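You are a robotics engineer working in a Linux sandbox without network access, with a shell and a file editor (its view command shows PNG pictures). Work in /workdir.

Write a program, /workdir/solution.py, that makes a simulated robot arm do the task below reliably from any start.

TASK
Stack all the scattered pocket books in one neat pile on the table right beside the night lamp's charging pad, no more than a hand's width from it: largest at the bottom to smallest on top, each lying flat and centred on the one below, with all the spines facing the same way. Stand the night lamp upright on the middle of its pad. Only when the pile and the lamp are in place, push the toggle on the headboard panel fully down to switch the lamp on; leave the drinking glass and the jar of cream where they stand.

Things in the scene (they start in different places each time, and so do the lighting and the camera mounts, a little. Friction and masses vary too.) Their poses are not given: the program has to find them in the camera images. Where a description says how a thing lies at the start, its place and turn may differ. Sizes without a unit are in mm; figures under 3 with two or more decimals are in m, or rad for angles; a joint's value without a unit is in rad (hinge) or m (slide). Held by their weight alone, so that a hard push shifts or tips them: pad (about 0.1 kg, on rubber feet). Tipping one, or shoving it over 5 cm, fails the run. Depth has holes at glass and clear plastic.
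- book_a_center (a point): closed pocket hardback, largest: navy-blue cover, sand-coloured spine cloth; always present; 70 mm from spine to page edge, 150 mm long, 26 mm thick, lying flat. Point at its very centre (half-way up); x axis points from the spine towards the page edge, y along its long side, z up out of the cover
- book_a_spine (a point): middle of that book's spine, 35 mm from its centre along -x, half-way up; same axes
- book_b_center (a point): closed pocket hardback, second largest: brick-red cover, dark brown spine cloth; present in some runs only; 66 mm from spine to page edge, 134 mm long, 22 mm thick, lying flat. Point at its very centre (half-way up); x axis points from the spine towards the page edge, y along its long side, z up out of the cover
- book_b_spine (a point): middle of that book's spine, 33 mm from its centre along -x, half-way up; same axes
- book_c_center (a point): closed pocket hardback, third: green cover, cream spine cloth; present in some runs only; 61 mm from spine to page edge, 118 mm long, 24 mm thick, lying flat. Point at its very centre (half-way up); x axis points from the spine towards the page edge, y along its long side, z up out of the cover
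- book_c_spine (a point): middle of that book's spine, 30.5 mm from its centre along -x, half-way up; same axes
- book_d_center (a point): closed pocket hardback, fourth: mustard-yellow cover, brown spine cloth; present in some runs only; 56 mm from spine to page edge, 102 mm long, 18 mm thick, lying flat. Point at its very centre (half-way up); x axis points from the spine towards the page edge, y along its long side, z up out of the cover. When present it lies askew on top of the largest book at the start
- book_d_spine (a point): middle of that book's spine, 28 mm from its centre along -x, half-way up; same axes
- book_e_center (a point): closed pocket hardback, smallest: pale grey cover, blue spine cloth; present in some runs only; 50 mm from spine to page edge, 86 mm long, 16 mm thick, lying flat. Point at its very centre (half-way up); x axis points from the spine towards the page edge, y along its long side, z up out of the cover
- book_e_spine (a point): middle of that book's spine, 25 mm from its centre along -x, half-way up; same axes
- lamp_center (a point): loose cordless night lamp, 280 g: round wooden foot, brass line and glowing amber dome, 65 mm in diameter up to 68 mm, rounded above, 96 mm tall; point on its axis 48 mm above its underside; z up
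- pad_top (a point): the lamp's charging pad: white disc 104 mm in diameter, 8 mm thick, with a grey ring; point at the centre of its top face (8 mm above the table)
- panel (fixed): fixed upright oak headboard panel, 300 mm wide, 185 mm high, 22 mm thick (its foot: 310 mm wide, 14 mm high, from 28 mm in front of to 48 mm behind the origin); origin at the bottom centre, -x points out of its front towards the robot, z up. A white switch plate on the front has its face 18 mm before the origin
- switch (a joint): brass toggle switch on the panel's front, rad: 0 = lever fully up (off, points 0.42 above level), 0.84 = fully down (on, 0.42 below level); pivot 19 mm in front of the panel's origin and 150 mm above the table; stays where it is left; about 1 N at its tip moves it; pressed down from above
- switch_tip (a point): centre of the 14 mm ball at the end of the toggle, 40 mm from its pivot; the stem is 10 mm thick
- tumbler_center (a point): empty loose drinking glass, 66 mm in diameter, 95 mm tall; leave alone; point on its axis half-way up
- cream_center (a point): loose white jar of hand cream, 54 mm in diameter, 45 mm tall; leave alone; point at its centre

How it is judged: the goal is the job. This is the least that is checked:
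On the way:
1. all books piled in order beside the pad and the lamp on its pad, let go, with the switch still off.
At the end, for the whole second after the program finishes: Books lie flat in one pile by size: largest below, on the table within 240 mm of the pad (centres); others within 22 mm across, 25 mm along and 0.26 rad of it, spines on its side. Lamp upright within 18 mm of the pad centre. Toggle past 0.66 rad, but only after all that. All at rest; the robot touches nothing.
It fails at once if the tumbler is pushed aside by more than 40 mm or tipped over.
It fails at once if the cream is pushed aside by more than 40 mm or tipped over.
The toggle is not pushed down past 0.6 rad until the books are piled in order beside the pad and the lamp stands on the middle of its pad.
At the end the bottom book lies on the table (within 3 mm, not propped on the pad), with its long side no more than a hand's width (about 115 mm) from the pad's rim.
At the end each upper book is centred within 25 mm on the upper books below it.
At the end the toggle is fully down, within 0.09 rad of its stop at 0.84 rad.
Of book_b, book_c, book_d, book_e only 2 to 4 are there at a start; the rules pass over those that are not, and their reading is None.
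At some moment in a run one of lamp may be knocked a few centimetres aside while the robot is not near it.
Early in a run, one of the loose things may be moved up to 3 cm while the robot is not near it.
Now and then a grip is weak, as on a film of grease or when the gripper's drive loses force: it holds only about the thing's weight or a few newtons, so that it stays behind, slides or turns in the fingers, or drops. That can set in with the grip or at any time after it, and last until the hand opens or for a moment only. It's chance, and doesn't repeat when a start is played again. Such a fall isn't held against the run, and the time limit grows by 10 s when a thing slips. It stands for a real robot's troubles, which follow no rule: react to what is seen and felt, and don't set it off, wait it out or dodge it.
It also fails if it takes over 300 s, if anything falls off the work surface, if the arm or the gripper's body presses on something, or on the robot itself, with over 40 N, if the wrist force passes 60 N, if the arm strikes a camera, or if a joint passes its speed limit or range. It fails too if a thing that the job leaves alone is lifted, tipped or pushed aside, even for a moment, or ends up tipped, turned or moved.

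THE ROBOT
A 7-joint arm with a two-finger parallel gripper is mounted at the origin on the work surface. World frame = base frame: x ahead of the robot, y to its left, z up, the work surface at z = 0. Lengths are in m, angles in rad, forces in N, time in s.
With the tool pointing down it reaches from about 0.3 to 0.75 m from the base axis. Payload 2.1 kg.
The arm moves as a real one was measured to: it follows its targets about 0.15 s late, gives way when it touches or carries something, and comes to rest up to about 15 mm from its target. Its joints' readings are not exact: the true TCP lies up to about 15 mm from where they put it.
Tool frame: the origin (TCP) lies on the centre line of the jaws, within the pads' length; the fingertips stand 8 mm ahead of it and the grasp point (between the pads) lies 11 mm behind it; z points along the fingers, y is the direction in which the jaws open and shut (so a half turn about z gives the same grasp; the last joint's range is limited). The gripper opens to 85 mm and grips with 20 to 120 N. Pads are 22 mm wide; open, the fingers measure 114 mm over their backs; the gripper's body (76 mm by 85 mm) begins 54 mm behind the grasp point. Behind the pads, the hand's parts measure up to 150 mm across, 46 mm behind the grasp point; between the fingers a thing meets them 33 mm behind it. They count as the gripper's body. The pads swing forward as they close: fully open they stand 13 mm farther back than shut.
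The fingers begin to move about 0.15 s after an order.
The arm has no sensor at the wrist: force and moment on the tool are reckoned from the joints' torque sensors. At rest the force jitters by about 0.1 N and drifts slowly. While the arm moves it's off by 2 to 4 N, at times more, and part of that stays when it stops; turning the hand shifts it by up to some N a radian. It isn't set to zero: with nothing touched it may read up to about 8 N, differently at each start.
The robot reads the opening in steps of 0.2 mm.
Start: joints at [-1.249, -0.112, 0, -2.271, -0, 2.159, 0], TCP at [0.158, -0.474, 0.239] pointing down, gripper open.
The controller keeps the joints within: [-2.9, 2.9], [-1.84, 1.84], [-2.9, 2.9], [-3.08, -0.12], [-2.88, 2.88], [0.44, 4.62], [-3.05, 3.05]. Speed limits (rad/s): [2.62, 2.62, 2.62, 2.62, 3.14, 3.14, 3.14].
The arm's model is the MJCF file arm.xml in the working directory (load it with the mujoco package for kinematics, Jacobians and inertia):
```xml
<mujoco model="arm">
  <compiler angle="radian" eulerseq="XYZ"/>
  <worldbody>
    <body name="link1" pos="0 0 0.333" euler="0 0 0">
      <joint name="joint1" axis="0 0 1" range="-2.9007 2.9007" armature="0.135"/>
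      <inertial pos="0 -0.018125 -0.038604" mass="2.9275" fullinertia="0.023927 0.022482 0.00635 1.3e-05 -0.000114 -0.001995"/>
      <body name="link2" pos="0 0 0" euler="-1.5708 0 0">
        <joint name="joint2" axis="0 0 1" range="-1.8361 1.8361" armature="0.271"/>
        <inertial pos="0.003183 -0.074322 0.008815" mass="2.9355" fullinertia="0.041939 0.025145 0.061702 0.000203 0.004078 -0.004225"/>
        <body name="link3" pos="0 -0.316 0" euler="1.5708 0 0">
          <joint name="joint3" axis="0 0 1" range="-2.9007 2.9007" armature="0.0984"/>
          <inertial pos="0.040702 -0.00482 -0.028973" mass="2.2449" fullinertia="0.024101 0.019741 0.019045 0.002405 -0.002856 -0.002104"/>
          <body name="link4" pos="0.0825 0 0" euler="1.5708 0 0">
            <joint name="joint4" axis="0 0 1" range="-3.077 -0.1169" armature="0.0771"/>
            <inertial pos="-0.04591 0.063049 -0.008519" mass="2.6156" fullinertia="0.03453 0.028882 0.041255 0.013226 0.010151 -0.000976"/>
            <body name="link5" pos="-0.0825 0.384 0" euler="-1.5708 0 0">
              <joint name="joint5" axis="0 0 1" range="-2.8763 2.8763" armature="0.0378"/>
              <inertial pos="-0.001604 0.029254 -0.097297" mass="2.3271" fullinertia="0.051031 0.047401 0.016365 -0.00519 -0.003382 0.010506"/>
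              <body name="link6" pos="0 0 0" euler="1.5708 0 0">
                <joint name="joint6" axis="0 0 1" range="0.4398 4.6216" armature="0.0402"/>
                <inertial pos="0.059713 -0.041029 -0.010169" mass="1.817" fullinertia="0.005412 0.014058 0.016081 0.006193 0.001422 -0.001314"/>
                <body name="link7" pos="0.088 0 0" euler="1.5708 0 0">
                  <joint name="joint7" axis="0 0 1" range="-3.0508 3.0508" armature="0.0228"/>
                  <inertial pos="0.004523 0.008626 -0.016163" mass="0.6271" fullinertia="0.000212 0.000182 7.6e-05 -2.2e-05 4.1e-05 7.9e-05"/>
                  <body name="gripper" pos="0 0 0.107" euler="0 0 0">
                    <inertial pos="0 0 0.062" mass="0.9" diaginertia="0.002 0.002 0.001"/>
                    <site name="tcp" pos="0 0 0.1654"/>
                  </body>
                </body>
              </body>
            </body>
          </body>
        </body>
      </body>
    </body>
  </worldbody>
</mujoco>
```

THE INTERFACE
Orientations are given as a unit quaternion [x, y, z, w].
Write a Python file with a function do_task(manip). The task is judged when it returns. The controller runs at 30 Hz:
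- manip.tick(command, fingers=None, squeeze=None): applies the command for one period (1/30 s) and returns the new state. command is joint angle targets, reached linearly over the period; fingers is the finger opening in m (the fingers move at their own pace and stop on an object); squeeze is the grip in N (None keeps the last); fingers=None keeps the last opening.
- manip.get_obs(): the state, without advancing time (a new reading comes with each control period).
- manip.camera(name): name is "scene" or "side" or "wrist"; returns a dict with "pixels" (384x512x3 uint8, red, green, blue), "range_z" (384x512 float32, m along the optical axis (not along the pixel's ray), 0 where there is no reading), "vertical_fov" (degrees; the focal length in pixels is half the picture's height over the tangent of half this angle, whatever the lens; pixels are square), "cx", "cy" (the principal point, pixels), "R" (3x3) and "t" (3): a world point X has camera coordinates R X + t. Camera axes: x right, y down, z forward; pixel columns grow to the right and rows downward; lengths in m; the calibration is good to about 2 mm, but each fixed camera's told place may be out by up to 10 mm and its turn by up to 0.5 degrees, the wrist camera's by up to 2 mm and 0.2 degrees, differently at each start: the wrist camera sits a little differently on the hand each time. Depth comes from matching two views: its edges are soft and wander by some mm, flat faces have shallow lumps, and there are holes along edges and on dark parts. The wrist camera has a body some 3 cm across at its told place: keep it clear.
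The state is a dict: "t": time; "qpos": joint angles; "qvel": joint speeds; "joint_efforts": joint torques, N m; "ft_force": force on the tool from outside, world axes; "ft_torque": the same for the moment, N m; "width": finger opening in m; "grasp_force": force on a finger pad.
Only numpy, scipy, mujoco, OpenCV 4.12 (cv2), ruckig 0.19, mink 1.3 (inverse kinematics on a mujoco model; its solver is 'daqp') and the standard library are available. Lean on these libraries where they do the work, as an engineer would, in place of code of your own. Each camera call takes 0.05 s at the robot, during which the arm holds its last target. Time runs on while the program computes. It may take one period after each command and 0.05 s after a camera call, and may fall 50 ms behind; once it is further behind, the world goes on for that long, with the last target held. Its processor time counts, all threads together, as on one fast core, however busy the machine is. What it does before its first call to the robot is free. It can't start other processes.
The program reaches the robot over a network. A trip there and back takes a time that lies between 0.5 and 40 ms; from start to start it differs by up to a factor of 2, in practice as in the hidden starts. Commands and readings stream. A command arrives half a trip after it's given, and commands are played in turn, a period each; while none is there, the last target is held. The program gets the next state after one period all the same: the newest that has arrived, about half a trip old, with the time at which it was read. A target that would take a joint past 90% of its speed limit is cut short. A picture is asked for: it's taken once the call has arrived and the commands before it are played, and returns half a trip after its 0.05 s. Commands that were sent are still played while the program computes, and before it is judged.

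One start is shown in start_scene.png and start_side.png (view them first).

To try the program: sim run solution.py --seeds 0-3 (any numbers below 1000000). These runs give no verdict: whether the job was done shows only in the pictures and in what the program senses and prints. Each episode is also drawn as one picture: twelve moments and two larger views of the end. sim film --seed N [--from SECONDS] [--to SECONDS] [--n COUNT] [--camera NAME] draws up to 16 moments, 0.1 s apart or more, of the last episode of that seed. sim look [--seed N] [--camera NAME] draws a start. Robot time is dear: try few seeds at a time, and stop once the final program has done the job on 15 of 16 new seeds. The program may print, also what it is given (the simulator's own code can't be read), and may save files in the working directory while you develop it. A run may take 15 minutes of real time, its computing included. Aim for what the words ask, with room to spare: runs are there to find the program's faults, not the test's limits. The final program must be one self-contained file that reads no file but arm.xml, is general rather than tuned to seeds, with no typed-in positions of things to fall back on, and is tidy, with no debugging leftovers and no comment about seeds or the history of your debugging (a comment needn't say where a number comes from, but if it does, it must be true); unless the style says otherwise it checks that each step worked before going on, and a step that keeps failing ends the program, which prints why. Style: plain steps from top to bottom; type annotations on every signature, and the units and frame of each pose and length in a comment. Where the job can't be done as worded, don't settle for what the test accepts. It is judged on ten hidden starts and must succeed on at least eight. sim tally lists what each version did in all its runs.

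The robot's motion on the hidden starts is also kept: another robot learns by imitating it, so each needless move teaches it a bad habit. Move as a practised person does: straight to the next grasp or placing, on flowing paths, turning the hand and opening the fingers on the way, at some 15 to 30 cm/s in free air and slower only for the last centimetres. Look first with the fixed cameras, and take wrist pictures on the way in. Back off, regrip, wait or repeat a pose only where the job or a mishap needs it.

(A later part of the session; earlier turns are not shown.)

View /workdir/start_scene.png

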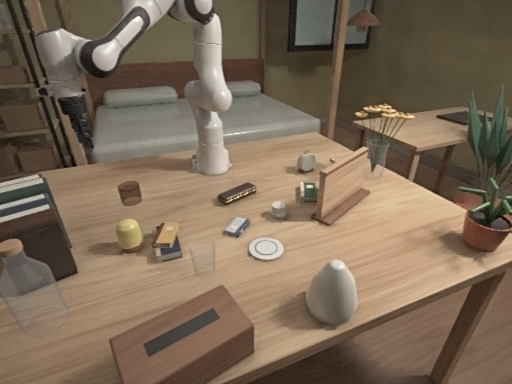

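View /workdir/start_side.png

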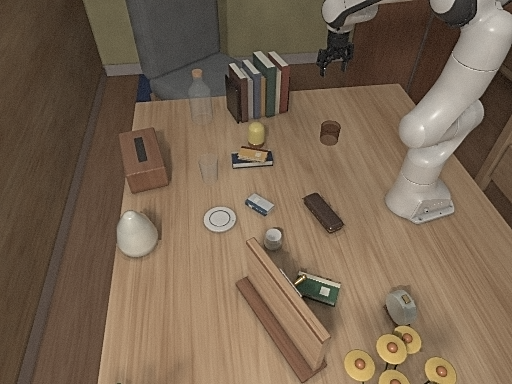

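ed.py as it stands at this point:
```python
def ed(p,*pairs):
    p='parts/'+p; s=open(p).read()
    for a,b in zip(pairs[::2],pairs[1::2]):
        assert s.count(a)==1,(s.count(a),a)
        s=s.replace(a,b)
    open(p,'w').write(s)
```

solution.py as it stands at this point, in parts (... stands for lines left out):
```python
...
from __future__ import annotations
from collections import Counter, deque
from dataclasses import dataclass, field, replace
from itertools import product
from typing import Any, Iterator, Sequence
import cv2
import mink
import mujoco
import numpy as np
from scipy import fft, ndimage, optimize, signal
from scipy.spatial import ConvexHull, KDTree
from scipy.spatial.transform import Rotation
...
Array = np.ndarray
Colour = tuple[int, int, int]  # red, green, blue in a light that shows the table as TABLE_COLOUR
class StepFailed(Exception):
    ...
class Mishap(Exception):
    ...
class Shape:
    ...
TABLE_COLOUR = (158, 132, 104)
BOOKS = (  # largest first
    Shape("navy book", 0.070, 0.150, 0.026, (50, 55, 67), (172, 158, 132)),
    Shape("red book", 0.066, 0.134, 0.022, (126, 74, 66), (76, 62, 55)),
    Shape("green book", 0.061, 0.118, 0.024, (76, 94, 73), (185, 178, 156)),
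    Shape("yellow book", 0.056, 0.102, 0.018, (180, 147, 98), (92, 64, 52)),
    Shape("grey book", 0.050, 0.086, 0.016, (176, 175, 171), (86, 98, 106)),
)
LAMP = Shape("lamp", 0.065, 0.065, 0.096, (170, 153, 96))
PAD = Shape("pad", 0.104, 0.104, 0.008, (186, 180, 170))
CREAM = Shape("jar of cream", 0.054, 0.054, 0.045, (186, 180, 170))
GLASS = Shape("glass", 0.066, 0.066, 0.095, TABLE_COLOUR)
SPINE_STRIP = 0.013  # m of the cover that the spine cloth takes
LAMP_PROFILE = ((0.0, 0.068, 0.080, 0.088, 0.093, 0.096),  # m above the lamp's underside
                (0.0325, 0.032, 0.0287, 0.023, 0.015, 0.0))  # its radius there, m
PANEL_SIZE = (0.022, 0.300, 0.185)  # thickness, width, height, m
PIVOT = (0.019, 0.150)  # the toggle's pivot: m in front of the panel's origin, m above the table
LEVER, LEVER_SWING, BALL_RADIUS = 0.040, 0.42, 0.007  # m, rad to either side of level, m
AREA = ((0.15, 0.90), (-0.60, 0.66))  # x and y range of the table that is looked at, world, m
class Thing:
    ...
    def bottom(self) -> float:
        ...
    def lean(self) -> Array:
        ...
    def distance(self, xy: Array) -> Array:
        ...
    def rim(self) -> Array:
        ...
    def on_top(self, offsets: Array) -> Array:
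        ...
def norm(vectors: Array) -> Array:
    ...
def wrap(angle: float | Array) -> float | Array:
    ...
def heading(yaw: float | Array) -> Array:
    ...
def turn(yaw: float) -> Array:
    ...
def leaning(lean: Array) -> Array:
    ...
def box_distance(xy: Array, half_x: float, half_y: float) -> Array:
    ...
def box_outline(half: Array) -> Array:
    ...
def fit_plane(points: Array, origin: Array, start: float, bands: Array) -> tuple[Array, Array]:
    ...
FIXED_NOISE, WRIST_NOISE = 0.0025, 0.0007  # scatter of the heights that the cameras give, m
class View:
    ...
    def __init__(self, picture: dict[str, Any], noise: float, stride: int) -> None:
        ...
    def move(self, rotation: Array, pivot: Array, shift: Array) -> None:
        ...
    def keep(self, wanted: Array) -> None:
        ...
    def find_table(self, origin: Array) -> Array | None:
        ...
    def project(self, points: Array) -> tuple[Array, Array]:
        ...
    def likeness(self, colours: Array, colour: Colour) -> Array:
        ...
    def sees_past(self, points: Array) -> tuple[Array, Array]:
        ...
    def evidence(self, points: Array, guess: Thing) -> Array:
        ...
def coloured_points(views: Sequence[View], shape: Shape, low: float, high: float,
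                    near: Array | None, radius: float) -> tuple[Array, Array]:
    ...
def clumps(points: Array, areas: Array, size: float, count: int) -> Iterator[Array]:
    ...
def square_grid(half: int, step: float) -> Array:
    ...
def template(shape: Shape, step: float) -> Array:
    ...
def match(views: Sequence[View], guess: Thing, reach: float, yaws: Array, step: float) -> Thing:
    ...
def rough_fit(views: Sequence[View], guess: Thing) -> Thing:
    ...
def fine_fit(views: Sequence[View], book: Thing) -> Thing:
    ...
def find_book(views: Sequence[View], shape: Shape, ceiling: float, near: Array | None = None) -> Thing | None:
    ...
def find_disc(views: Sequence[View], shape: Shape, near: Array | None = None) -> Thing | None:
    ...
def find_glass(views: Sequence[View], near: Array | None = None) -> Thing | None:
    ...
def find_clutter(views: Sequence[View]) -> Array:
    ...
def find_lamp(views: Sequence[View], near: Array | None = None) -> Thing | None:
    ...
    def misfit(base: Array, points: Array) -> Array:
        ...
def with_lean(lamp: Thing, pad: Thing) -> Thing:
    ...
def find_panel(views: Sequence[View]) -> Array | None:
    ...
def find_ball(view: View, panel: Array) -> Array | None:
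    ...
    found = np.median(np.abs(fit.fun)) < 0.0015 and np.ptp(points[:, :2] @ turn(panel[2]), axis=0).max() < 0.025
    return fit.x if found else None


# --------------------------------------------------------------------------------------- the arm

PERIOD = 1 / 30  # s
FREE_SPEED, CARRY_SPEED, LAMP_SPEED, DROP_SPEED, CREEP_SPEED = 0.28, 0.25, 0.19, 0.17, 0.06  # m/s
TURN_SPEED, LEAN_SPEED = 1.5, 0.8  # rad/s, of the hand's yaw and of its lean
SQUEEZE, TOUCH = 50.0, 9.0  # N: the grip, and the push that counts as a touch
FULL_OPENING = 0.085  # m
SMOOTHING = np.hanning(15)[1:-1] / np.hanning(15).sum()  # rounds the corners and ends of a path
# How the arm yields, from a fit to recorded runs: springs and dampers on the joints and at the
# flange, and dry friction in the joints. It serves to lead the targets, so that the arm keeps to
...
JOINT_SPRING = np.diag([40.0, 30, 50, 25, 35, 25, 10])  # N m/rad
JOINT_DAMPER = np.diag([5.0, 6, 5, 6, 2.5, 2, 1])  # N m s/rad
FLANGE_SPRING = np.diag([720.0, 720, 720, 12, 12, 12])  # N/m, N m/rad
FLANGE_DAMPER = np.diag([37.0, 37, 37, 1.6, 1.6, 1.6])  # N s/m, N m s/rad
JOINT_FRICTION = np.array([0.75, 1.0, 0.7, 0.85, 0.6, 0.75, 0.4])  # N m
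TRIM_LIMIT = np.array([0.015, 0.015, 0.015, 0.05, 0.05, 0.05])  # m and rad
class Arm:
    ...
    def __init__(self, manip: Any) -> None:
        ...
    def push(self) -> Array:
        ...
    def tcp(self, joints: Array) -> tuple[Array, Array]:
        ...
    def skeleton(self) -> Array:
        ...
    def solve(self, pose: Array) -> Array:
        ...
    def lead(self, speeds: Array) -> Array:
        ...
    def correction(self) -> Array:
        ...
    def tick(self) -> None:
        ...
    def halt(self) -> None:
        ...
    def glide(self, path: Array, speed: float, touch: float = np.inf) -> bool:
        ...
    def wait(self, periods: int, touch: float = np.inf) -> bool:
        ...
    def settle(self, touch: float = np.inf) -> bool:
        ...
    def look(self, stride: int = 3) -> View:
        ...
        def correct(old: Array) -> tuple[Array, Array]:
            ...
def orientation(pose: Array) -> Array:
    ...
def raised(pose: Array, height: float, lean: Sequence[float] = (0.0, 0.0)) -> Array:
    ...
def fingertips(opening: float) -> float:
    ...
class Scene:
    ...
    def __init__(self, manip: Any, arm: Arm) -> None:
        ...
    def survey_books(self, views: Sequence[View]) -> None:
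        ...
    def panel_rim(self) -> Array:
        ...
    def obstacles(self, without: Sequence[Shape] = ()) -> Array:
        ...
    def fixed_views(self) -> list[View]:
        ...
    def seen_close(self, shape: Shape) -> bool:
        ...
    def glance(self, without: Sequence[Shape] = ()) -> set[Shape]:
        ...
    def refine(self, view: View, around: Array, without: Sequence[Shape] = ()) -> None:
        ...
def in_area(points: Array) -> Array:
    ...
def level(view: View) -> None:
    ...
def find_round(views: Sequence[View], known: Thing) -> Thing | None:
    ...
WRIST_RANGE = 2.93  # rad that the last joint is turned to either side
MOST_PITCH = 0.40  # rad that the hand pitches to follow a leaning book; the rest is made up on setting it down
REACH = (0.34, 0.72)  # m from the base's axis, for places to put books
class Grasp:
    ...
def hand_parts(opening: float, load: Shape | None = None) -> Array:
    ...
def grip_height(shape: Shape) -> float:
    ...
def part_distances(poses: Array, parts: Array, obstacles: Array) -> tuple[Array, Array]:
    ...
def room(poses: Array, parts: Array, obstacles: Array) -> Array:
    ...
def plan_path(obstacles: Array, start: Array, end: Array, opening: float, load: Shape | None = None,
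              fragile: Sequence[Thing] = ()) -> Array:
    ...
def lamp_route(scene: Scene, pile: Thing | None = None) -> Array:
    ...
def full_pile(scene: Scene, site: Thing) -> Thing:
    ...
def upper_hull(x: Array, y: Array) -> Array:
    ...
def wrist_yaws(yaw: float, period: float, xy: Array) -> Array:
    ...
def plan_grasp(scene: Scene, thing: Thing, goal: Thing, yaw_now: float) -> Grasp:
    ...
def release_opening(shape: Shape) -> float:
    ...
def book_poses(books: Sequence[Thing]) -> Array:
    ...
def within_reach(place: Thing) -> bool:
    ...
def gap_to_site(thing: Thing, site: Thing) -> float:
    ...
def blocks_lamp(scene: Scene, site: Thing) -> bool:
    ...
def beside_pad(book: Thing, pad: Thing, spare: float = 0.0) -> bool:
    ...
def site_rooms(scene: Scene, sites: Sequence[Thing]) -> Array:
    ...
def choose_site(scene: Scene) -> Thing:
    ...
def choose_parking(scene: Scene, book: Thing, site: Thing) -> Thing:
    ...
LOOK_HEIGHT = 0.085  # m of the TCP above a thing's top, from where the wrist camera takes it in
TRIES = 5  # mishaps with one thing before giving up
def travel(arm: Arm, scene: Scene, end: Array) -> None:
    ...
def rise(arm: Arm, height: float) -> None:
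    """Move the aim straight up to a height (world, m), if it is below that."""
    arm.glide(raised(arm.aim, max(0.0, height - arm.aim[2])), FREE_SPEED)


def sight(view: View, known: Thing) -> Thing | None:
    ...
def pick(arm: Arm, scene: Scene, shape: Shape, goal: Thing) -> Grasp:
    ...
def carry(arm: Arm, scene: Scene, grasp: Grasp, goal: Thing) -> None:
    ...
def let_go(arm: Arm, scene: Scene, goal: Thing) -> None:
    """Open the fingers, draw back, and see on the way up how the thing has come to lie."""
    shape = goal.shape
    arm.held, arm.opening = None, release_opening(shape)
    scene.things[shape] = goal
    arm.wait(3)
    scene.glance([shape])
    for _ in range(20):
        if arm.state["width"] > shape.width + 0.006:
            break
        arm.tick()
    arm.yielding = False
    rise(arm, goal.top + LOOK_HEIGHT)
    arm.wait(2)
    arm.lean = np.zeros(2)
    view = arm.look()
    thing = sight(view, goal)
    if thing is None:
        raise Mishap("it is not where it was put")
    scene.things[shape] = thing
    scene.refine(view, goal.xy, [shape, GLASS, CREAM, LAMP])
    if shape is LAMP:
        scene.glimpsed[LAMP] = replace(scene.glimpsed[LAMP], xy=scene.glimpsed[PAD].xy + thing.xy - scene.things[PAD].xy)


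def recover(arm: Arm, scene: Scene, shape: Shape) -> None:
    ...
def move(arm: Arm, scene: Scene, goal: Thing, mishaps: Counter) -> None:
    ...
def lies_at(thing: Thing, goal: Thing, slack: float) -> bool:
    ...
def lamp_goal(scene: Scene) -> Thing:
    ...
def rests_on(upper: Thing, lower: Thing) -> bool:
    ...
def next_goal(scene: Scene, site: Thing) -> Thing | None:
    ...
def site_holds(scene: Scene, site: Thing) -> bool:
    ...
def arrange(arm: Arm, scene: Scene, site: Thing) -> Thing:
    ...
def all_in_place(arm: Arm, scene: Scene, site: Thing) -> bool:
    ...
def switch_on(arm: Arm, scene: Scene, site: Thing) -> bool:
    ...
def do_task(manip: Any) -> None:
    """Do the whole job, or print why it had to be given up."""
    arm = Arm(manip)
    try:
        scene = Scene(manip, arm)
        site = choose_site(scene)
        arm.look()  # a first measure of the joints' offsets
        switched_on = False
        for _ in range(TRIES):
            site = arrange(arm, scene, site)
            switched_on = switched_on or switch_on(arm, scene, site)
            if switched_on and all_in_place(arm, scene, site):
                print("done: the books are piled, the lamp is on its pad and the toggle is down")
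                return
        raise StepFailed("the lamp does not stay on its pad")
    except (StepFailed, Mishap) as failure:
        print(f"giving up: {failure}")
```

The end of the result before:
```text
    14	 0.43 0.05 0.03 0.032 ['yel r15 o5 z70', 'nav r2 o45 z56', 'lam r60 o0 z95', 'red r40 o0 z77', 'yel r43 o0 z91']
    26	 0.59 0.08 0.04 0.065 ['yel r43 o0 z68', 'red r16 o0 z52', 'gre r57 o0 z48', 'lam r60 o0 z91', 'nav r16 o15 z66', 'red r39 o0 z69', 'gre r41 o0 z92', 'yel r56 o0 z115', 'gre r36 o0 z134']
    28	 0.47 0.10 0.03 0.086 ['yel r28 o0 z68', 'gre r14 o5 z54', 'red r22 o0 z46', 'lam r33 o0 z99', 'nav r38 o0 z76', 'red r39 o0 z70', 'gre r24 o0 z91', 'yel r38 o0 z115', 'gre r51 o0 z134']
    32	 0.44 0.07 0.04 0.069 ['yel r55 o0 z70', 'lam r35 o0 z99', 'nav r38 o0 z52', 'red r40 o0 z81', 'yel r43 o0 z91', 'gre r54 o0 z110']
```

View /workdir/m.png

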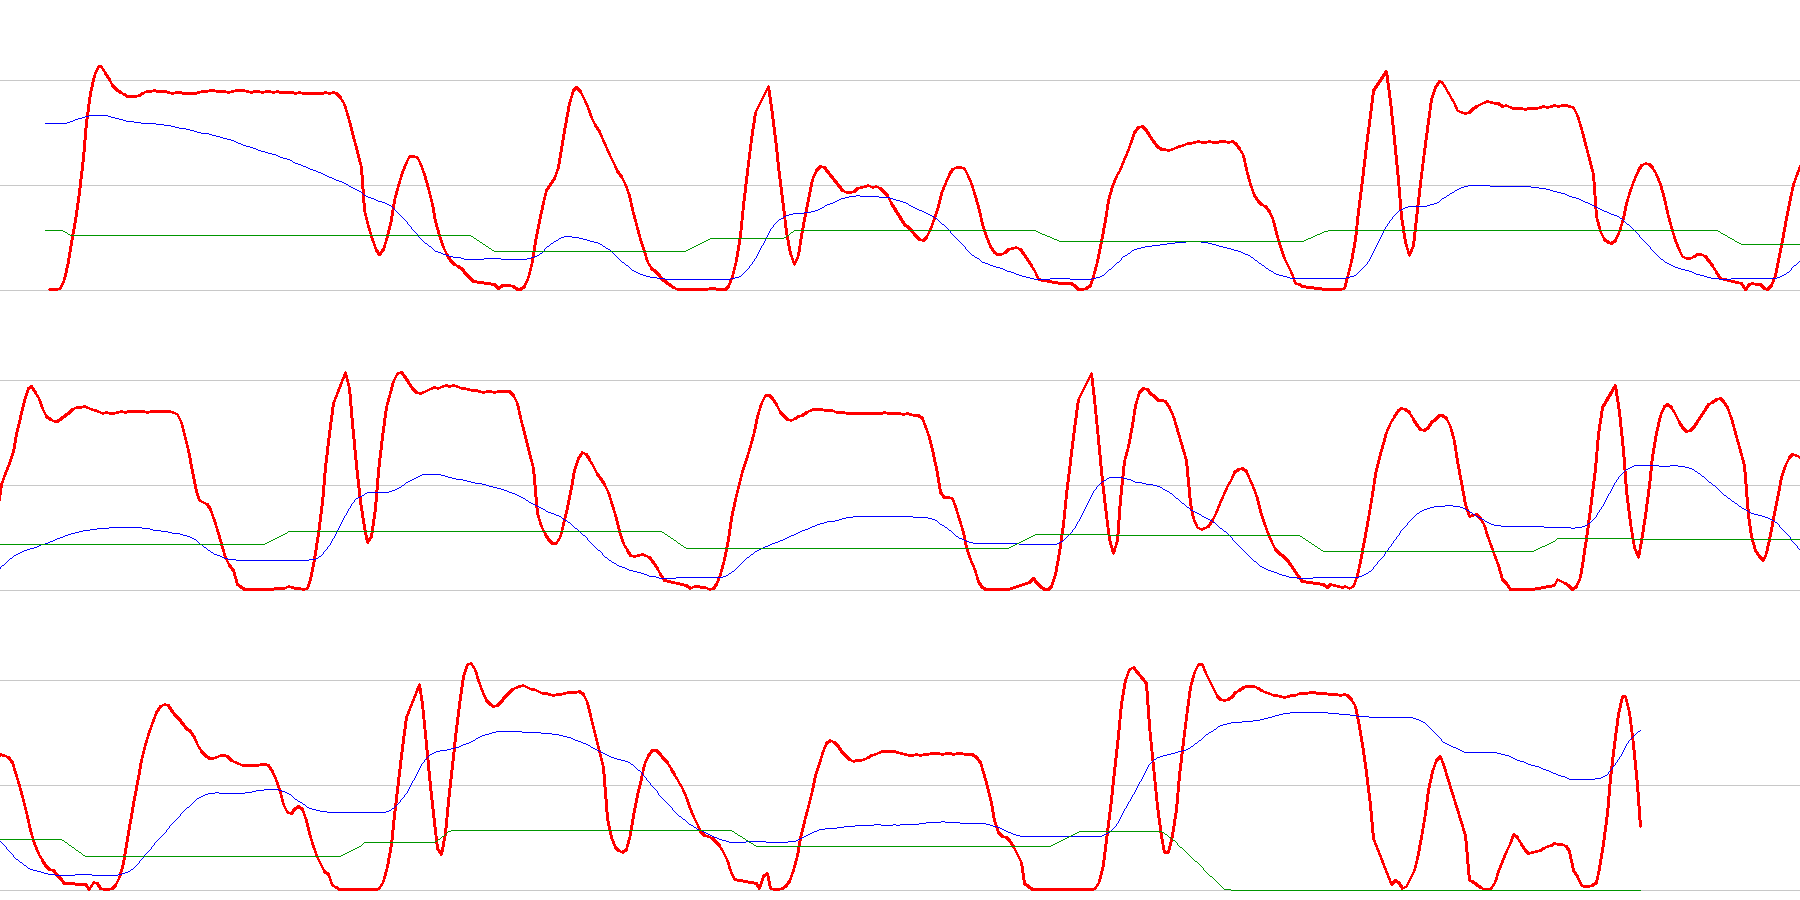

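```bash
cd /workdir; python - <<'E'
from ed import ed
ed('5_task.py',"max(0.0, height - arm.aim[2])), FREE_SPEED)","max(0.0, height - arm.aim[2])), RISE_SPEED)",
"    rise(arm, goal.top + LOOK_HEIGHT)\n    arm.wait(2)\n","    rise(arm, goal.top + LOOK_HEIGHT + 0.01)\n",
"            if switched_on and all_in_place(arm, scene, site):\n","            if switched_on and not arm.settle() and all_in_place(arm, scene, site):\n")
ed('5_task.py','''            if switched_on and not arm.settle() and all_in_place(arm, scene, site):
                print("done: the books are piled, the lamp is on its pad and the toggle is down")
                return
''','''            if switched_on:
                arm.settle()
                if all_in_place(arm, scene, site):
                    print("done: the books are piled, the lamp is on its pad and the toggle is down")
                    return
''')
ed('3_arm.py',"FREE_SPEED, CARRY_SPEED, LAMP_SPEED, DROP_SPEED, CREEP_SPEED = 0.28, 0.25, 0.19, 0.17, 0.06  # m/s","FREE_SPEED, CARRY_SPEED, LAMP_SPEED = 0.28, 0.25, 0.19  # m/s: empty, with a book, with the lamp\nRISE_SPEED, NEAR_SPEED, CREEP_SPEED = 0.20, 0.17, 0.06  # m/s: drawing back, close to a thing, the last cm")
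E
sed -i 's/DROP_SPEED/NEAR_SPEED/g' parts/5_task.py; cat parts/*.py > solution.py; cat parts/4_world.py
```

```bash
cd /workdir; cat parts/5_task.py; awk 'length>120' solution.py | wc -l; wc -l solution.py
```

```text
# -------------------------------------------------------------------------------------- the scene

class Scene:
    """What is on the table and where, world frame."""

    def __init__(self, manip: Any, arm: Arm) -> None:
        """Survey the table with the fixed cameras."""
        self.manip = manip
        self.cameras = {name: View(manip.camera(name), FIXED_NOISE, 1) for name in ("scene", "side")}
        views = list(self.cameras.values())
        robot = KDTree(arm.skeleton())
        for view in views:
            view.keep(in_area(view.points))
            level(view)
            view.keep(view.points[:, 2] > 0.001)
            view.keep(robot.query(view.points, distance_upper_bound=0.13)[0] > 0.13)
        pads = [find_disc([view], PAD) for view in views]
        if all(pads) and norm(pads[0].xy - pads[1].xy) < 0.04:  # make the two cameras agree
            for view, pad in zip(views, pads):
                view.move(np.eye(3), view.eye, np.append((pads[0].xy + pads[1].xy) / 2 - pad.xy, 0))
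        self.panel = find_panel(views)  # [x, y, yaw]
        clutter = find_clutter(views)
        found = {PAD: find_disc(views, PAD), LAMP: find_lamp(views), CREAM: find_disc(views, CREAM), GLASS: find_glass(views)}
        self.things = {shape: thing for shape, thing in found.items() if thing is not None}
        self.survey_books(views)
        if self.panel is None or not {PAD, LAMP, BOOKS[0]} <= self.things.keys():
            raise StepFailed("the panel, the pad, the lamp or the largest book is not to be seen")
        self.books = [shape for shape in BOOKS if shape in self.things]  # largest first
        for thing in self.things.values():
            clutter = clutter[(thing.distance(clutter[:, :2]) > 0.022) | (clutter[:, 2] > thing.top + 0.08)]
        clutter = clutter[box_distance((clutter[:, :2] - self.panel[:2]) @ turn(self.panel[2]) + [0.015, 0], 0.07, 0.17) > 0]
        self.clutter = clutter  # tops of the other things on the table, world, m
        self.panel_points = self.panel_rim()
        self.glimpsed = dict(self.things)  # where the fixed cameras last saw each thing

    def survey_books(self, views: Sequence[View]) -> None:
        """Find the books as they lie at the start: on the table, or the fourth on the largest."""
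        largest, fourth = BOOKS[0], BOOKS[3]
        for shape in (fourth, *(shape for shape in BOOKS if shape is not fourth)):
            for view in views:
                for thing in self.things.values():
                    view.keep(thing.distance(view.points[:, :2]) > 0.008)
            if shape is largest and fourth in self.things and self.things[fourth].bottom > largest.height / 2:
                book = fine_fit(views, rough_fit(views, Thing(largest, self.things[fourth].xy, largest.height)))
            else:
                book = find_book(views, shape, shape.height + 0.010 + largest.height * (shape is fourth))
            if book is not None:
                self.things[shape] = book

    def panel_rim(self) -> Array:
        """World points (m) on top of the panel, its foot and its toggle."""
        thickness, width, height = PANEL_SIZE
        parts = ((box_outline(np.array([thickness, width]) / 2), height),
                 (box_outline(np.array([0.038, 0.155])) + [0.010, 0], 0.014),
                 (box_outline(np.array([0.024, 0.008])) - [0.040, 0], 0.175))
        return np.vstack([np.column_stack([local @ turn(self.panel[2]).T + self.panel[:2], np.full(len(local), top)])
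                          for local, top in parts])

    def obstacles(self, without: Sequence[Shape] = ()) -> Array:
        """World points (m) on the tops of everything but the things named."""
        return np.vstack([self.clutter, self.panel_points,
                          *(thing.rim() for shape, thing in self.things.items() if shape not in without)])

    def fixed_views(self) -> list[View]:
        """Fresh pictures from the fixed cameras, with their poses as corrected in the survey."""
        views = []
        for name, first in self.cameras.items():
            view = View({**self.manip.camera(name), "R": first.rotation, "t": -first.rotation @ first.eye}, FIXED_NOISE, 2)
            view.keep(in_area(view.points) & (view.points[:, 2] > 0.004))
            view.white = first.white
            views.append(view)
        return views

    def seen_close(self, shape: Shape) -> bool:
        """Whether more is known of a thing's place than the fixed cameras tell."""
        return self.things[shape] is not self.glimpsed[shape]

    def glance(self, without: Sequence[Shape] = ()) -> set[Shape]:
        """See with the fixed cameras whether the lamp, the glass, the jar or the pad has been moved.
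        Returns those that were in sight."""
        views, in_sight = self.fixed_views(), set()
        for shape in (LAMP, GLASS, CREAM, PAD):
            if shape in self.things and shape not in without:
                seen = find_round(views, self.things[shape])
                if seen is not None and seen.score > 0.7 * self.glimpsed[shape].score:
                    in_sight.add(shape)
                    if norm(seen.xy - self.glimpsed[shape].xy) > 0.010:
                        self.things[shape] = self.glimpsed[shape] = seen
        return in_sight

    def refine(self, view: View, around: Array, without: Sequence[Shape] = ()) -> None:
        """Take from a wrist picture the places of the round things around a world point (m), and
        forget clutter where it shows none."""
        self.clutter = self.clutter[~view.sees_past(self.clutter[None] - [0, 0, 0.012])[0][0]]
        for shape in (LAMP, GLASS, CREAM, PAD):
            if shape in self.things and shape not in without and self.things[shape].distance(around) < 0.12:
                seen = find_round([view], self.things[shape])
                if seen is not None and seen.score > 0.3:
                    self.things[shape] = seen


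def in_area(points: Array) -> Array:
    """Which world points (m) are on or over the part of the table that is looked at."""
    middle, size = np.mean(AREA, axis=1), np.ptp(AREA, axis=1)
    return (np.abs(points[:, :2] - middle) < size / 2).all(axis=1) & (np.abs(points[:, 2] - 0.2) < 0.25)


def level(view: View) -> None:
    """Correct a fixed camera's tilt and height so that it shows the table at z = 0."""
    middle = np.mean(AREA, axis=1)
    for _ in range(2):
        plane = view.find_table(middle)
        if plane is None:
            raise StepFailed("a fixed camera does not show the table")
        rotation = Rotation.from_rotvec([-plane[1], plane[0], 0]).as_matrix()
        height = (rotation @ (np.append(middle, plane[2]) - view.eye) + view.eye)[2]
        view.move(rotation, view.eye, np.array([0, 0, -height]))


def find_round(views: Sequence[View], known: Thing) -> Thing | None:
    """A round thing's place near where it was known to be."""
    if known.shape is LAMP:
        return find_lamp(views, known.xy)
    return find_glass(views, known.xy) if known.shape is GLASS else find_disc(views, known.shape, known.xy)


# --------------------------------------------------------------------------------------- planning

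WRIST_RANGE = 2.93  # rad that the last joint is turned to either side
MOST_PITCH = 0.40  # rad that the hand pitches to follow a leaning book; the rest is made up on setting it down
REACH = (0.34, 0.72)  # m from the base's axis, for places to put books


@dataclass(frozen=True, eq=False)
class Grasp:
    """How to take a thing and put it down."""
    pick: Array  # hand pose
    place: Array  # hand pose
    pick_lean: Array  # of the hand, as for Thing.lean
    place_lean: Array
    opening: float  # of the fingers on the way in, m
    room: float  # least distance of the hand from other things, m


def hand_parts(opening: float, load: Shape | None = None) -> Array:
    """Boxes that hold the hand and its load. A row is the middle's x and y, the half sizes along
    x and y (m, x along the hand's yaw), and the height of the underside above the TCP (m)."""
    parts = [(0, 0, 0.012, opening / 2 + 0.015, -fingertips(opening)),  # fingers
             (0, 0, 0.020, opening / 2 + 0.022, 0.028),  # their links
             (0, 0, 0.015, 0.050 + 0.3 * opening, 0.047),  # knuckles
             (0, 0, 0.039, 0.043, 0.060),  # body
             (-0.065, 0, 0.035, 0.040, 0.112),  # camera
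             (0, 0, 0.060, 0.060, 0.160)]  # wrist
    if load is not None:
        parts.append((0, 0, load.length / 2, load.width / 2, -grip_height(load)))
    return np.array(parts)


def grip_height(shape: Shape) -> float:
    """Height (m) of the TCP above the underside of a thing that is gripped."""
    if shape is LAMP:
        return LAMP.height - 0.041  # its dome stays just short of the palm
    return max(0.0045, shape.height / 4) + fingertips(shape.width)


def part_distances(poses: Array, parts: Array, obstacles: Array) -> tuple[Array, Array]:
    """Seen from above, the distances (m) [pose, part, obstacle] and the heights of the obstacles
    that are near enough to count."""
    near = obstacles[KDTree(poses[:, :2]).query(obstacles[:, :2], distance_upper_bound=0.16)[0] < 0.16]
    near = np.vstack([near, [9, 9, 0]]).astype(np.float32)
    poses, parts = poses.astype(np.float32), parts.astype(np.float32)[:, :, None]
    cos, sin = heading(poses[:, 3])[..., None]
    dx, dy = near[:, 0] - poses[:, :1], near[:, 1] - poses[:, 1:2]
    beyond_x = np.abs((cos * dx + sin * dy)[:, None] - parts[:, 0]) - parts[:, 2]
    beyond_y = np.abs((cos * dy - sin * dx)[:, None] - parts[:, 1]) - parts[:, 3]
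    outside = np.sqrt(np.maximum(beyond_x, 0) ** 2 + np.maximum(beyond_y, 0) ** 2)
    return outside + np.minimum(np.maximum(beyond_x, beyond_y), 0), near[:, 2]


def room(poses: Array, parts: Array, obstacles: Array) -> Array:
    """For each hand pose, the sideways distance (m, at most 0.06) from the obstacles."""
    distances, tops = part_distances(poses, parts, obstacles)
    level_with = tops > poses[:, 2, None, None] + parts[:, 4, None] - 0.006
    return np.where(level_with, distances, 0.06).min(axis=(1, 2)).clip(max=0.06)


def plan_path(obstacles: Array, start: Array, end: Array, opening: float, load: Shape | None = None,
              fragile: Sequence[Thing] = ()) -> Array:
    """Hand poses of a low arc between two hand poses that passes the obstacles by a few cm. Where
    that is little longer, a load goes around fragile things and not over them."""
    headroom, climb_cost = (0.018, 10) if load is LAMP else (0.028, 2)  # m; m of detour per m of climb
    parts = hand_parts(opening, load)
    share = np.linspace(0, 1, 17)
    line = start + share[:, None] * (end - start)
    length = norm(end[:2] - start[:2])
    across = turn(np.pi / 2) @ (end[:2] - start[:2]) / max(length, 0.15)
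    arch = (load is not LAMP) * min(0.025, 0.08 * length) * np.sin(np.pi * share)
    best_cost, best = np.inf, line
    sizes, skews = (np.arange(0.04, 0.23, 0.02), (0, 0.35, -0.35)) if load is LAMP else ((0.05, 0.10, 0.15, 0.21), (0,))
    for bulge, skew in [(0, 0), *((size * side, skew) for size, side, skew in product(sizes, (1, -1), skews))]:
        path = line.copy()
        path[:, :2] += bulge * (np.sin(np.pi * share) + skew * np.sin(2 * np.pi * share))[:, None] * across
        radii = norm(path[:, :2])
        out_of_reach = max(0, min(0.32, *radii[[0, -1]]) - radii.min()) + max(0, radii.max() - max(0.77, *radii[[0, -1]]))
        cost = norm(np.diff(path[:, :2], axis=0)).sum() + 50 * out_of_reach
        for thing in fragile:
            cost += 3 * max(0, load.length / 2 + 0.01 - thing.distance(path[2:-2, :2]).min())
        if cost >= best_cost:
            continue
        distances, tops = part_distances(path, parts, obstacles)
        margins = np.minimum(0.022, 0.004 + 0.4 * norm(path[:, None, :2] - line[[0, -1], :2]).min(axis=1))
        needed = np.where(distances < margins[:, None, None], tops - parts[:, 4, None] + headroom, 0).max(axis=(1, 2))
        path[:, 2] = upper_hull(share, np.maximum(line[:, 2] + arch, needed))
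        cost += climb_cost * (path[:, 2] - line[:, 2] - arch).max()
        if cost < best_cost:
            best_cost, best = cost, path
    return best


def lamp_route(scene: Scene, pile: Thing | None = None) -> Array:
    """Hand poses on the way that the lamp would take to the pad with no books about but the pile."""
    start, end = scene.things[LAMP].xy, scene.things[PAD].xy
    pose = [grip_height(LAMP) + 0.025, np.arctan2(*(end - start)[::-1])]
    obstacles = np.vstack([scene.obstacles([*BOOKS, LAMP, PAD]), *([] if pile is None else [pile.rim()])])
    return plan_path(obstacles, np.append(start, pose), np.append(end, pose), LAMP.width, LAMP)


def full_pile(scene: Scene, site: Thing) -> Thing:
    """The room that all the books will take up at the site."""
    return replace(site, top=sum(shape.height for shape in scene.books))


def upper_hull(x: Array, y: Array) -> Array:
    """The least concave curve over the points (x rising), at the same x."""
    points = np.vstack([np.column_stack([x, y]), [x[0], -1], [x[-1], -1]])
    corners = np.sort(ConvexHull(points).vertices)[:-2]
    return np.interp(x, x[corners], y[corners])


def wrist_yaws(yaw: float, period: float, xy: Array) -> Array:
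    """The hand yaws, equal to yaw up to whole periods, that the last joint allows at a world point."""
    yaws = yaw + period * np.arange(-round(9 / period), round(9 / period) + 1)
    return yaws[np.abs(yaws - np.arctan2(xy[1], xy[0])) < WRIST_RANGE]


def plan_grasp(scene: Scene, thing: Thing, goal: Thing, yaw_now: float) -> Grasp:
    """The grasp that takes a thing to its goal with room at both ends and little turning. It is
    off the middle, or with the fingers less open, only where something stands in the way."""
    shape = thing.shape
    # Plan as if the thing lay level, with its surroundings turned about the middle of its top.
    pivot, tilt = np.append(thing.xy, thing.top), leaning(thing.lean)
    obstacles = scene.obstacles([shape])
    at_pick = (obstacles - pivot) @ tilt + pivot
    at_pick, at_place = at_pick[at_pick[:, 2] > thing.bottom + 0.006], obstacles[obstacles[:, 2] > goal.bottom + 0.006]
    pitch = thing.lean @ heading(thing.yaw)  # about the line between the fingers, rad
    askew = pitch - np.clip(pitch, -MOST_PITCH, MOST_PITCH)  # what of it the hand does not follow
    if shape is LAMP:
        turns = list(product(*(wrist_yaws(wrap(yaw_now), np.pi / 8, xy) for xy in (thing.xy, goal.xy))))
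        shifts, higher = [(0.0, 0.0, FULL_OPENING)], 0.0
    else:
        turns = [(pick, place) for pick in wrist_yaws(thing.yaw + np.pi / 2, np.pi, thing.xy)
                 for place in wrist_yaws(wrap(pick + goal.yaw - thing.yaw), 2 * np.pi, goal.xy)]
        wide, narrow = min(FULL_OPENING, shape.width + 0.022), shape.width + 0.012
        aside = (wide - narrow) / 2
        shifts = [(along * shape.length, sideways, opening) for along in (0, 0.1, -0.1, 0.2, -0.2, 0.3, -0.3)
                  for sideways, opening in ((0, wide), (0, narrow), (aside, wide), (-aside, wide))]
        higher = min(0.012 * (abs(thing.slope @ heading(thing.yaw)) + abs(askew)), shape.height / 3)  # for tilted fingers
    grip = grip_height(shape) + higher
    if not turns:
        raise StepFailed(f"the wrist cannot turn the {shape.name} to its place")
    picks, places = np.array(turns).T
    best_cost, best = np.inf, None
    for along, sideways, opening in shifts:
        costs = np.abs(picks - yaw_now) + np.abs(places - picks) + 40 * abs(along) + 30 * (abs(sideways) + shifts[0][2] - opening)
        if costs.min() >= best_cost:
            continue
        pick = np.column_stack([thing.xy + heading(picks).T * along + heading(picks + np.pi / 2).T * sideways,
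                                np.full(len(turns), thing.bottom + grip), picks])
        place = np.column_stack([goal.xy + heading(places).T * along, np.full(len(turns), goal.bottom + grip), places])
        rooms = np.minimum(room(pick, hand_parts(opening), at_pick), room(place, hand_parts(release_opening(shape)), at_place))
        costs += 300 * np.maximum(0, (0.03 if shape is LAMP else 0.013) - rooms)
        choice = costs.argmin()
        if costs[choice] < best_cost:
            pose = np.append(tilt @ (pick[choice, :3] - pivot) + pivot, picks[choice])
            leans = thing.lean - askew * heading(thing.yaw), -askew * heading(goal.yaw)
            best_cost, best = costs[choice], Grasp(pose, place[choice], *leans, opening, rooms[choice])
    return best


def release_opening(shape: Shape) -> float:
    """How far (m) the fingers open to let go of a thing."""
    return min(FULL_OPENING, shape.width + 0.018)


def book_poses(books: Sequence[Thing]) -> Array:
    """Hand poses that hold these books by their middles."""
    return np.array([[*book.xy, book.bottom + grip_height(book.shape), book.yaw + np.pi / 2] for book in books])


def within_reach(place: Thing) -> bool:
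    """Whether a book can be put there with the hand either way round. The last joint cannot make
    the half turn if the book points at the base."""
    off_radial = abs(wrap(2 * (place.yaw + np.pi / 2 - np.arctan2(place.xy[1], place.xy[0])))) / 2
    return REACH[0] < norm(place.xy) < REACH[1] and off_radial > np.pi - WRIST_RANGE + 0.08


def gap_to_site(thing: Thing, site: Thing) -> float:
    """Least distance (m) between a pile at the site and a thing, or the hand at work on either."""
    reach = np.linspace(-1, 1, 7)[:, None]
    hand = thing.xy + reach * 0.072 * heading(thing.yaw) if thing.shape in BOOKS else thing.rim()[:, :2]
    hand_at_site = site.xy + reach * (0.058 if thing.shape in BOOKS else 0.075) * heading(site.yaw)
    return min(site.distance(np.vstack([thing.rim()[:, :2], hand])).min(), thing.distance(hand_at_site).min() - 0.006)


def blocks_lamp(scene: Scene, site: Thing) -> bool:
    """Whether a pile at the site would crowd the lamp, or make it go high up on its way to the pad."""
    climb = np.ptp(lamp_route(scene, full_pile(scene, site))[:, 2]) - np.ptp(lamp_route(scene)[:, 2])
    return climb > 0.02 or site.distance(scene.things[LAMP].xy) < 0.06


def beside_pad(book: Thing, pad: Thing, spare: float = 0.0) -> bool:
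    """Whether a book's long side faces the pad from within a hand's width, with spare (m) to spare."""
    across, along = np.abs((pad.xy - book.xy) @ turn(book.yaw))
    gap = across - (book.shape.width + PAD.width) / 2
    return 0.020 + spare < gap < 0.100 - spare and along < 0.065 - spare


def site_rooms(scene: Scene, sites: Sequence[Thing]) -> Array:
    """For each site, the distance (m) of the largest book and the hand from what cannot be cleared away."""
    parts, obstacles = hand_parts(FULL_OPENING, BOOKS[0]), scene.obstacles([*BOOKS, LAMP, PAD])
    return np.minimum(*(room(book_poses(sites) + [0, 0, 0, flip], parts, obstacles) for flip in (0, np.pi)))


def choose_site(scene: Scene) -> Thing:
    """Where the largest book is to lie: beside the pad, with room for the hand, and so that as
    little as possible has to be cleared away, carried far or turned, and the lamp's way stays free."""
    pad, base = scene.things[PAD], scene.things[BOOKS[0]]
    sites = [Thing(BOOKS[0], pad.xy + turn(yaw) @ [(PAD.width + BOOKS[0].width) / 2 + gap, along], BOOKS[0].height, yaw)
             for yaw, gap, along in product(np.radians(np.arange(0, 360, 12)), (0.045, 0.06, 0.075), (0, 0.025, -0.025))]
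    sites = [site for site in sites if within_reach(site)]
    books = [scene.things[shape] for shape in scene.books]
    loose = [book for book in books[1:] if base.distance(book.xy) > 0]
    route = lamp_route(scene)[:, :2]
    best_cost, best = np.inf, None
    for site, free in sorted(zip(sites, site_rooms(scene, sites)), key=lambda pair: -pair[1]):
        across, along = np.abs((pad.xy - site.xy) @ turn(site.yaw))
        cost = 60 * max(0, 0.045 - free) + 300 * max(0, 0.02 - free) + 10 * max(0, norm(site.xy) - 0.66)
        cost += 0.5 * sum(norm(book.xy - site.xy) for book in books) + 6 * along + 6 * abs(across - 0.142)
        if cost >= best_cost:
            continue
        cost += 1.2 * (site.distance(route).min() < 0.072)
        for book in loose:
            gap = gap_to_site(book, site)
            cost += 2.0 * (gap < 0.02) + 15 * np.clip(0.04 - gap, 0, 0.02)
        for option in (site, replace(site, yaw=wrap(site.yaw + np.pi))):
            total = cost + 0.1 * sum(abs(wrap(book.yaw - option.yaw)) for book in books)
            if total < best_cost and free > 0.008:
                best_cost, best = total, option
    if best is None:
        raise StepFailed("there is no room for the pile beside the pad")
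    return best


def choose_parking(scene: Scene, book: Thing, site: Thing) -> Thing:
    """A free place near by for a book that has to wait for its turn."""
    shape = book.shape
    obstacles = np.vstack([scene.obstacles([shape]), full_pile(scene, site).rim(), replace(scene.things[PAD], top=LAMP.height).rim()])
    points = square_grid(16, 0.025).reshape(-1, 2) + book.xy
    points = points[(norm(points) > REACH[0]) & (norm(points) < REACH[1]) & in_area(np.pad(points, ((0, 0), (0, 1))))]
    points = points[KDTree(obstacles[:, :2]).query(points)[0] > shape.width / 2 + 0.03]
    points = points[np.argsort(1.5 * norm(points - book.xy) + norm(points - site.xy))]
    yaws = book.yaw + wrap(site.yaw - book.yaw) * np.array([0.5, 0.0, 1.0, 0.5]) + [0, 0, 0, 0.6]
    for wanted in (0.025, 0.015):
        for batch in np.array_split(points, 1 + len(points) // 8):
            places = [Thing(shape, xy, shape.height, yaw) for xy in batch for yaw in yaws]
            for place, free in zip(places, room(book_poses(places), hand_parts(release_opening(shape), shape), obstacles)):
                if free > wanted and within_reach(place) and gap_to_site(place, site) > wanted:
                    return place
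    raise StepFailed(f"there is no free place to put the {shape.name} aside")
```

```text
# ------------------------------------------------------------------------------------- the steps

LOOK_HEIGHT = 0.085  # m of the TCP above a thing's top, from where the wrist camera takes it in
TRIES = 5  # mishaps with one thing before giving up


def travel(arm: Arm, scene: Scene, end: Array) -> None:
    """Move the aim on a free path to a hand pose, or to as near above it as there is room."""
    arm.glide(plan_path(scene.obstacles(), arm.aim, end, FULL_OPENING), FREE_SPEED)


def rise(arm: Arm, height: float) -> None:
    """Move the aim straight up to a height (world, m), if it is below that."""
    arm.glide(raised(arm.aim, max(0.0, height - arm.aim[2])), RISE_SPEED)


def sight(view: View, known: Thing) -> Thing | None:
    """A book or the lamp in a wrist picture, near where it is thought to be."""
    if known.shape is LAMP:
        return find_lamp([view], known.xy)
    return find_book([view], known.shape, view.eye[2] - 0.10, known.xy)


def pick(arm: Arm, scene: Scene, shape: Shape, goal: Thing) -> Grasp:
    """Go to a thing, taking its exact place from a wrist picture on the way in, and grip it."""
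    grasp = plan_grasp(scene, scene.things[shape], goal, arm.aim[3])
    for _ in range(3):
        arm.opening = grasp.opening
        travel(arm, scene, np.array([*grasp.pick[:2], scene.things[shape].top + LOOK_HEIGHT + 0.01, grasp.pick[3]]))
        arm.glide(raised(arm.aim, -0.025), 0.11)
        view = arm.look()
        thing = sight(view, scene.things[shape])
        if thing is None:
            raise Mishap("it is not where it was seen")
        scene.refine(view, thing.xy, [shape])
        scene.things[shape] = thing = with_lean(thing, scene.things[PAD]) if shape is LAMP else thing
        grasp = plan_grasp(scene, thing, goal, arm.aim[3])
        if thing.score > 0.5 and norm(grasp.pick[:2] - arm.aim[:2]) < 0.045 and abs(grasp.pick[3] - arm.aim[3]) < 0.5:
            break
    if norm(grasp.pick_lean) > 0.6:
        raise StepFailed(f"the {shape.name} stands too steeply on its long edge to be gripped")
    if grasp.room < -0.004:
        raise Mishap("there is no room for the hand")

    arm.opening, arm.lean = grasp.opening, grasp.pick_lean
    entry = (LAMP.height - 0.012 if shape is LAMP else shape.height + 0.008) - grip_height(shape)  # m above the grasp
    if grasp.room < 0.02 or thing.slope.any():  # line up before going down between things or aslant
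        arm.glide(raised(grasp.pick, arm.aim[2] - 0.005 - grasp.pick[2], arm.lean), NEAR_SPEED)
        arm.wait(round(norm(arm.lean) / LEAN_SPEED / PERIOD))
    arm.glide(np.array([raised(grasp.pick, height, arm.lean) for height in (entry + 0.022, entry)]), NEAR_SPEED)
    if arm.glide(grasp.pick, CREEP_SPEED * (1.5 if shape is LAMP else 1), TOUCH) or arm.wait(6, TOUCH):
        raise Mishap("the fingers came down on something")
    arm.opening = 0.0
    arm.wait(6)
    arm.yielding = True
    scene.glance([shape])
    for _ in range(30):
        width = arm.state["width"]
        arm.tick()
        if arm.state["grasp_force"] > 1 and abs(arm.state["width"] - width) < 0.0003:
            break
    arm.yielding = False
    if abs(arm.state["width"] - shape.width) > 0.007:
        raise Mishap("the fingers did not close on it squarely")
    round_things = np.vstack([scene.things[other].rim() for other in (GLASS, CREAM, LAMP) if other in scene.things])
    if shape is not LAMP and room(grasp.place[None], hand_parts(shape.width, shape), round_things)[0] < 0:
        raise Mishap("something has been moved to where it was to go")
    arm.held = arm.state["width"]
    return grasp


def carry(arm: Arm, scene: Scene, grasp: Grasp, goal: Thing) -> None:
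    """Lift the gripped thing, take it over to its goal and set it down there."""
    shape = goal.shape
    lift = 0.022 if shape is LAMP else 0.035  # m
    start = raised(grasp.pick, lift + norm(arm.lean) * shape.width / 2)
    fragile = [scene.things[other] for other in (GLASS, CREAM, LAMP) if other in scene.things and other is not shape]
    path = plan_path(scene.obstacles([shape]), start, raised(grasp.place, lift), shape.width, shape, fragile)
    arm.glide(path[0], NEAR_SPEED)
    arm.lean = grasp.place_lean
    arm.wait(round(norm(grasp.place_lean - grasp.pick_lean) / LEAN_SPEED / PERIOD))
    arm.glide(path, LAMP_SPEED if shape is LAMP else CARRY_SPEED)
    place = grasp.place
    if shape is LAMP:
        if not scene.seen_close(PAD):
            scene.refine(arm.look(), goal.xy, [LAMP, GLASS, CREAM])
        place = np.array([*scene.things[PAD].xy, *place[2:]])
    if arm.glide(raised(place, 0.014), NEAR_SPEED, TOUCH) or arm.glide(raised(place, 0.004), CREEP_SPEED, TOUCH):
        return
    arm.yielding = True
    if not arm.glide(raised(place, -0.003), CREEP_SPEED / 2, TOUCH):
        arm.wait(9, TOUCH)


def let_go(arm: Arm, scene: Scene, goal: Thing) -> None:
    """Open the fingers, draw back, and see on the way up how the thing has come to lie."""
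    shape = goal.shape
    arm.held, arm.opening = None, release_opening(shape)
    scene.things[shape] = goal
    arm.wait(3)
    scene.glance([shape])
    for _ in range(20):
        if arm.state["width"] > shape.width + 0.006:
            break
        arm.tick()
    arm.yielding = False
    rise(arm, goal.top + LOOK_HEIGHT + 0.01)
    arm.lean = np.zeros(2)
    view = arm.look()
    thing = sight(view, goal)
    if thing is None:
        raise Mishap("it is not where it was put")
    scene.things[shape] = thing
    scene.refine(view, goal.xy, [shape, GLASS, CREAM, LAMP])
    if shape is LAMP:
        scene.glimpsed[LAMP] = replace(scene.glimpsed[LAMP], xy=scene.glimpsed[PAD].xy + thing.xy - scene.things[PAD].xy)


def recover(arm: Arm, scene: Scene, shape: Shape) -> None:
    """After a mishap: free the hand, back off upwards, and find the thing again."""
    if arm.held is not None:
        raise StepFailed(f"the hand ran into something with the {shape.name}")
    arm.yielding = False
    arm.opening = release_opening(shape)
    arm.settle()
    rise(arm, max(arm.aim[2] + 0.03, shape.height + 0.13))
    arm.lean = np.zeros(2)
    arm.settle()
    view = arm.look()
    thing = sight(view, replace(scene.things[shape], xy=arm.aim[:2]))
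    if thing is None:
        views = scene.fixed_views()
        thing = find_lamp(views) if shape is LAMP else find_book(views, shape, 0.13)
    if thing is None:
        raise StepFailed(f"the {shape.name} is not to be found in a pose in which it can be gripped")
    scene.things[shape] = thing
    scene.refine(view, thing.xy, [shape])
    for book in (scene.things[other] for other in scene.books if other is not shape):  # it may have hit one
        if book.distance(thing.xy) < 0.10 and (seen := fine_fit([view], rough_fit([view], book))).score > 0.5:
            scene.things[book.shape] = seen


def move(arm: Arm, scene: Scene, goal: Thing, mishaps: Counter) -> None:
    """One try at bringing a thing to its goal. Afterwards the scene knows where it really is."""
    shape = goal.shape
    try:
        grasp = pick(arm, scene, shape, goal)
        carry(arm, scene, grasp, goal)
        let_go(arm, scene, goal)
    except Mishap as mishap:
        print(f"{shape.name}: {mishap}")
        mishaps[shape] += 1
        if mishaps[shape] > TRIES:
            raise StepFailed(f"the {shape.name} could not be moved: {mishap}") from mishap
        recover(arm, scene, shape)


def lies_at(thing: Thing, goal: Thing, slack: float) -> bool:
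    """Whether a thing rests level at its goal, within slack (m) and, for a book, 0.12 rad."""
    turned = thing.shape is not LAMP and abs(wrap(thing.yaw - goal.yaw)) > 0.12
    return norm(thing.xy - goal.xy) < slack and abs(thing.top - goal.top) < 0.005 and norm(thing.slope) < 0.05 and not turned


def lamp_goal(scene: Scene) -> Thing:
    """The lamp as it is to stand."""
    return Thing(LAMP, scene.things[PAD].xy, PAD.height + LAMP.height)


def rests_on(upper: Thing, lower: Thing) -> bool:
    """Whether one thing lies on another, at least in part."""
    return upper.bottom > lower.bottom + 0.003 and lower.distance(upper.rim()[:, :2]).min() < 0


def next_goal(scene: Scene, site: Thing) -> Thing | None:
    """Where the next thing is to go, or None once the pile and the lamp are in place."""
    base, pad = scene.things[BOOKS[0]], scene.things[PAD]
    lamp_placed = lies_at(scene.things[LAMP], lamp_goal(scene), 0.010)

    # The largest book that is not in the pile yet.
    height = 0.0
    for tier, shape in enumerate(scene.books):
        height += shape.height
        goal, slack = (Thing(shape, base.xy, height, base.yaw), 0.010) if tier else (site, 0.020)
        if not (scene.seen_close(shape) and lies_at(scene.things[shape], goal, slack) and beside_pad(base, pad)):
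            break
    else:
        return None if lamp_placed else lamp_goal(scene)

    # A smaller one that lies on it, on the pad or where it is to go has to be put aside first.
    book = scene.things[shape]
    for other in sorted((scene.things[later] for later in scene.books[tier + 1:]), key=lambda other: -other.top):
        on_site = other.top > goal.bottom + 0.005 and gap_to_site(other, goal) < (0.0 if tier else 0.010)
        if rests_on(other, book) or ((on_site or rests_on(other, pad)) and not rests_on(book, other)):
            book, goal = other, choose_parking(scene, other, site)
            break

    # The lamp comes last, unless it is in the hand's way or the pile is about to bar its way.
    by_lamp = room(book_poses([book]), hand_parts(book.shape.width + 0.012), scene.things[LAMP].rim())[0] < 0.008
    if not lamp_placed and not rests_on(book, pad) and (by_lamp or (goal is site and blocks_lamp(scene, site))):
        return lamp_goal(scene)
    return goal


def site_holds(scene: Scene, site: Thing) -> bool:
    """Whether the site is still a good one; the pad, the glass or the jar may have been moved."""
    base, pad = scene.things[BOOKS[0]], scene.things[PAD]
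    if lies_at(base, site, 0.020):
        return beside_pad(base, pad)
    return beside_pad(site, pad, 0.005) and site_rooms(scene, [site])[0] > 0.008


def arrange(arm: Arm, scene: Scene, site: Thing) -> Thing:
    """Pile the books and stand the lamp on its pad, putting right what goes wrong. Returns the
    site, which is chosen anew if the given one no longer holds."""
    mishaps, moves = Counter(), Counter()
    while (goal := next_goal(scene, site)) is not None:
        moves[goal.shape] += 1
        if moves[goal.shape] > TRIES + 3:
            raise StepFailed(f"the {goal.shape.name} does not stay where it is put")
        move(arm, scene, goal, mishaps)
        site = site if site_holds(scene, site) else choose_site(scene)
    return site


def all_in_place(arm: Arm, scene: Scene, site: Thing) -> bool:
    """Whether the pile is done and the fixed cameras show the lamp on its pad right now."""
    for _ in range(TRIES):
        if LAMP in scene.glance():
            return next_goal(scene, site) is None
        arm.wait(10)  # a lamp that has just been knocked rocks for a moment
    raise StepFailed("the lamp is not to be seen standing")


def switch_on(arm: Arm, scene: Scene, site: Thing) -> bool:
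    """Push the toggle down to its stop with the shut fingertips, and see that it is there. Returns
    False, with the toggle left alone, if the lamp is off its pad at the last moment."""
    yaw = scene.panel[2]
    down = PIVOT[1] - LEVER * np.sin(LEVER_SWING)  # height of the ball's centre at the stop, m
    above = BALL_RADIUS + fingertips(0.0)  # of the TCP over the ball's centre when they touch, m
    hover = np.array([*(scene.panel[:2] - heading(yaw) * (PIVOT[0] + LEVER - 0.008)), PIVOT[1] + LOOK_HEIGHT, yaw])
    arm.opening = 0.0
    travel(arm, scene, hover)
    for _ in range(TRIES):
        arm.settle()
        ball = find_ball(arm.look(1), scene.panel)
        if ball is None:  # the fingers may hide it
            arm.glide(arm.aim + [*(0.012 * heading(yaw)), 0.01, 0], NEAR_SPEED)
            continue
        if ball[2] < down + 0.002:
            return True
        touch = np.array([*(ball[:2] - 0.004 * heading(yaw)), ball[2] + above, yaw])
        arm.glide(np.array([raised(touch, 0.025), raised(touch, 0.004)]), NEAR_SPEED)
        arm.wait(6)
        if not all_in_place(arm, scene, site):
            rise(arm, hover[2])
            return False
        arm.yielding = True
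        if not arm.glide(np.array([*touch[:2], down + above - 0.007, yaw]), CREEP_SPEED, TOUCH):
            arm.settle(TOUCH)
        arm.yielding = False
        rise(arm, hover[2] - 0.02)
    raise StepFailed("the toggle could not be seen down at its stop")


def do_task(manip: Any) -> None:
    """Do the whole job, or print why it had to be given up."""
    arm = Arm(manip)
    try:
        scene = Scene(manip, arm)
        site = choose_site(scene)
        arm.look()  # a first measure of the joints' offsets
        switched_on = False
        for _ in range(TRIES):
            site = arrange(arm, scene, site)
            switched_on = switched_on or switch_on(arm, scene, site)
            if switched_on:
                arm.settle()
                if all_in_place(arm, scene, site):
                    print("done: the books are piled, the lamp is on its pad and the toggle is down")
                    return
        raise StepFailed("the lamp does not stay on its pad")
    except (StepFailed, Mishap) as failure:
        print(f"giving up: {failure}")
16
1348 solution.py
```

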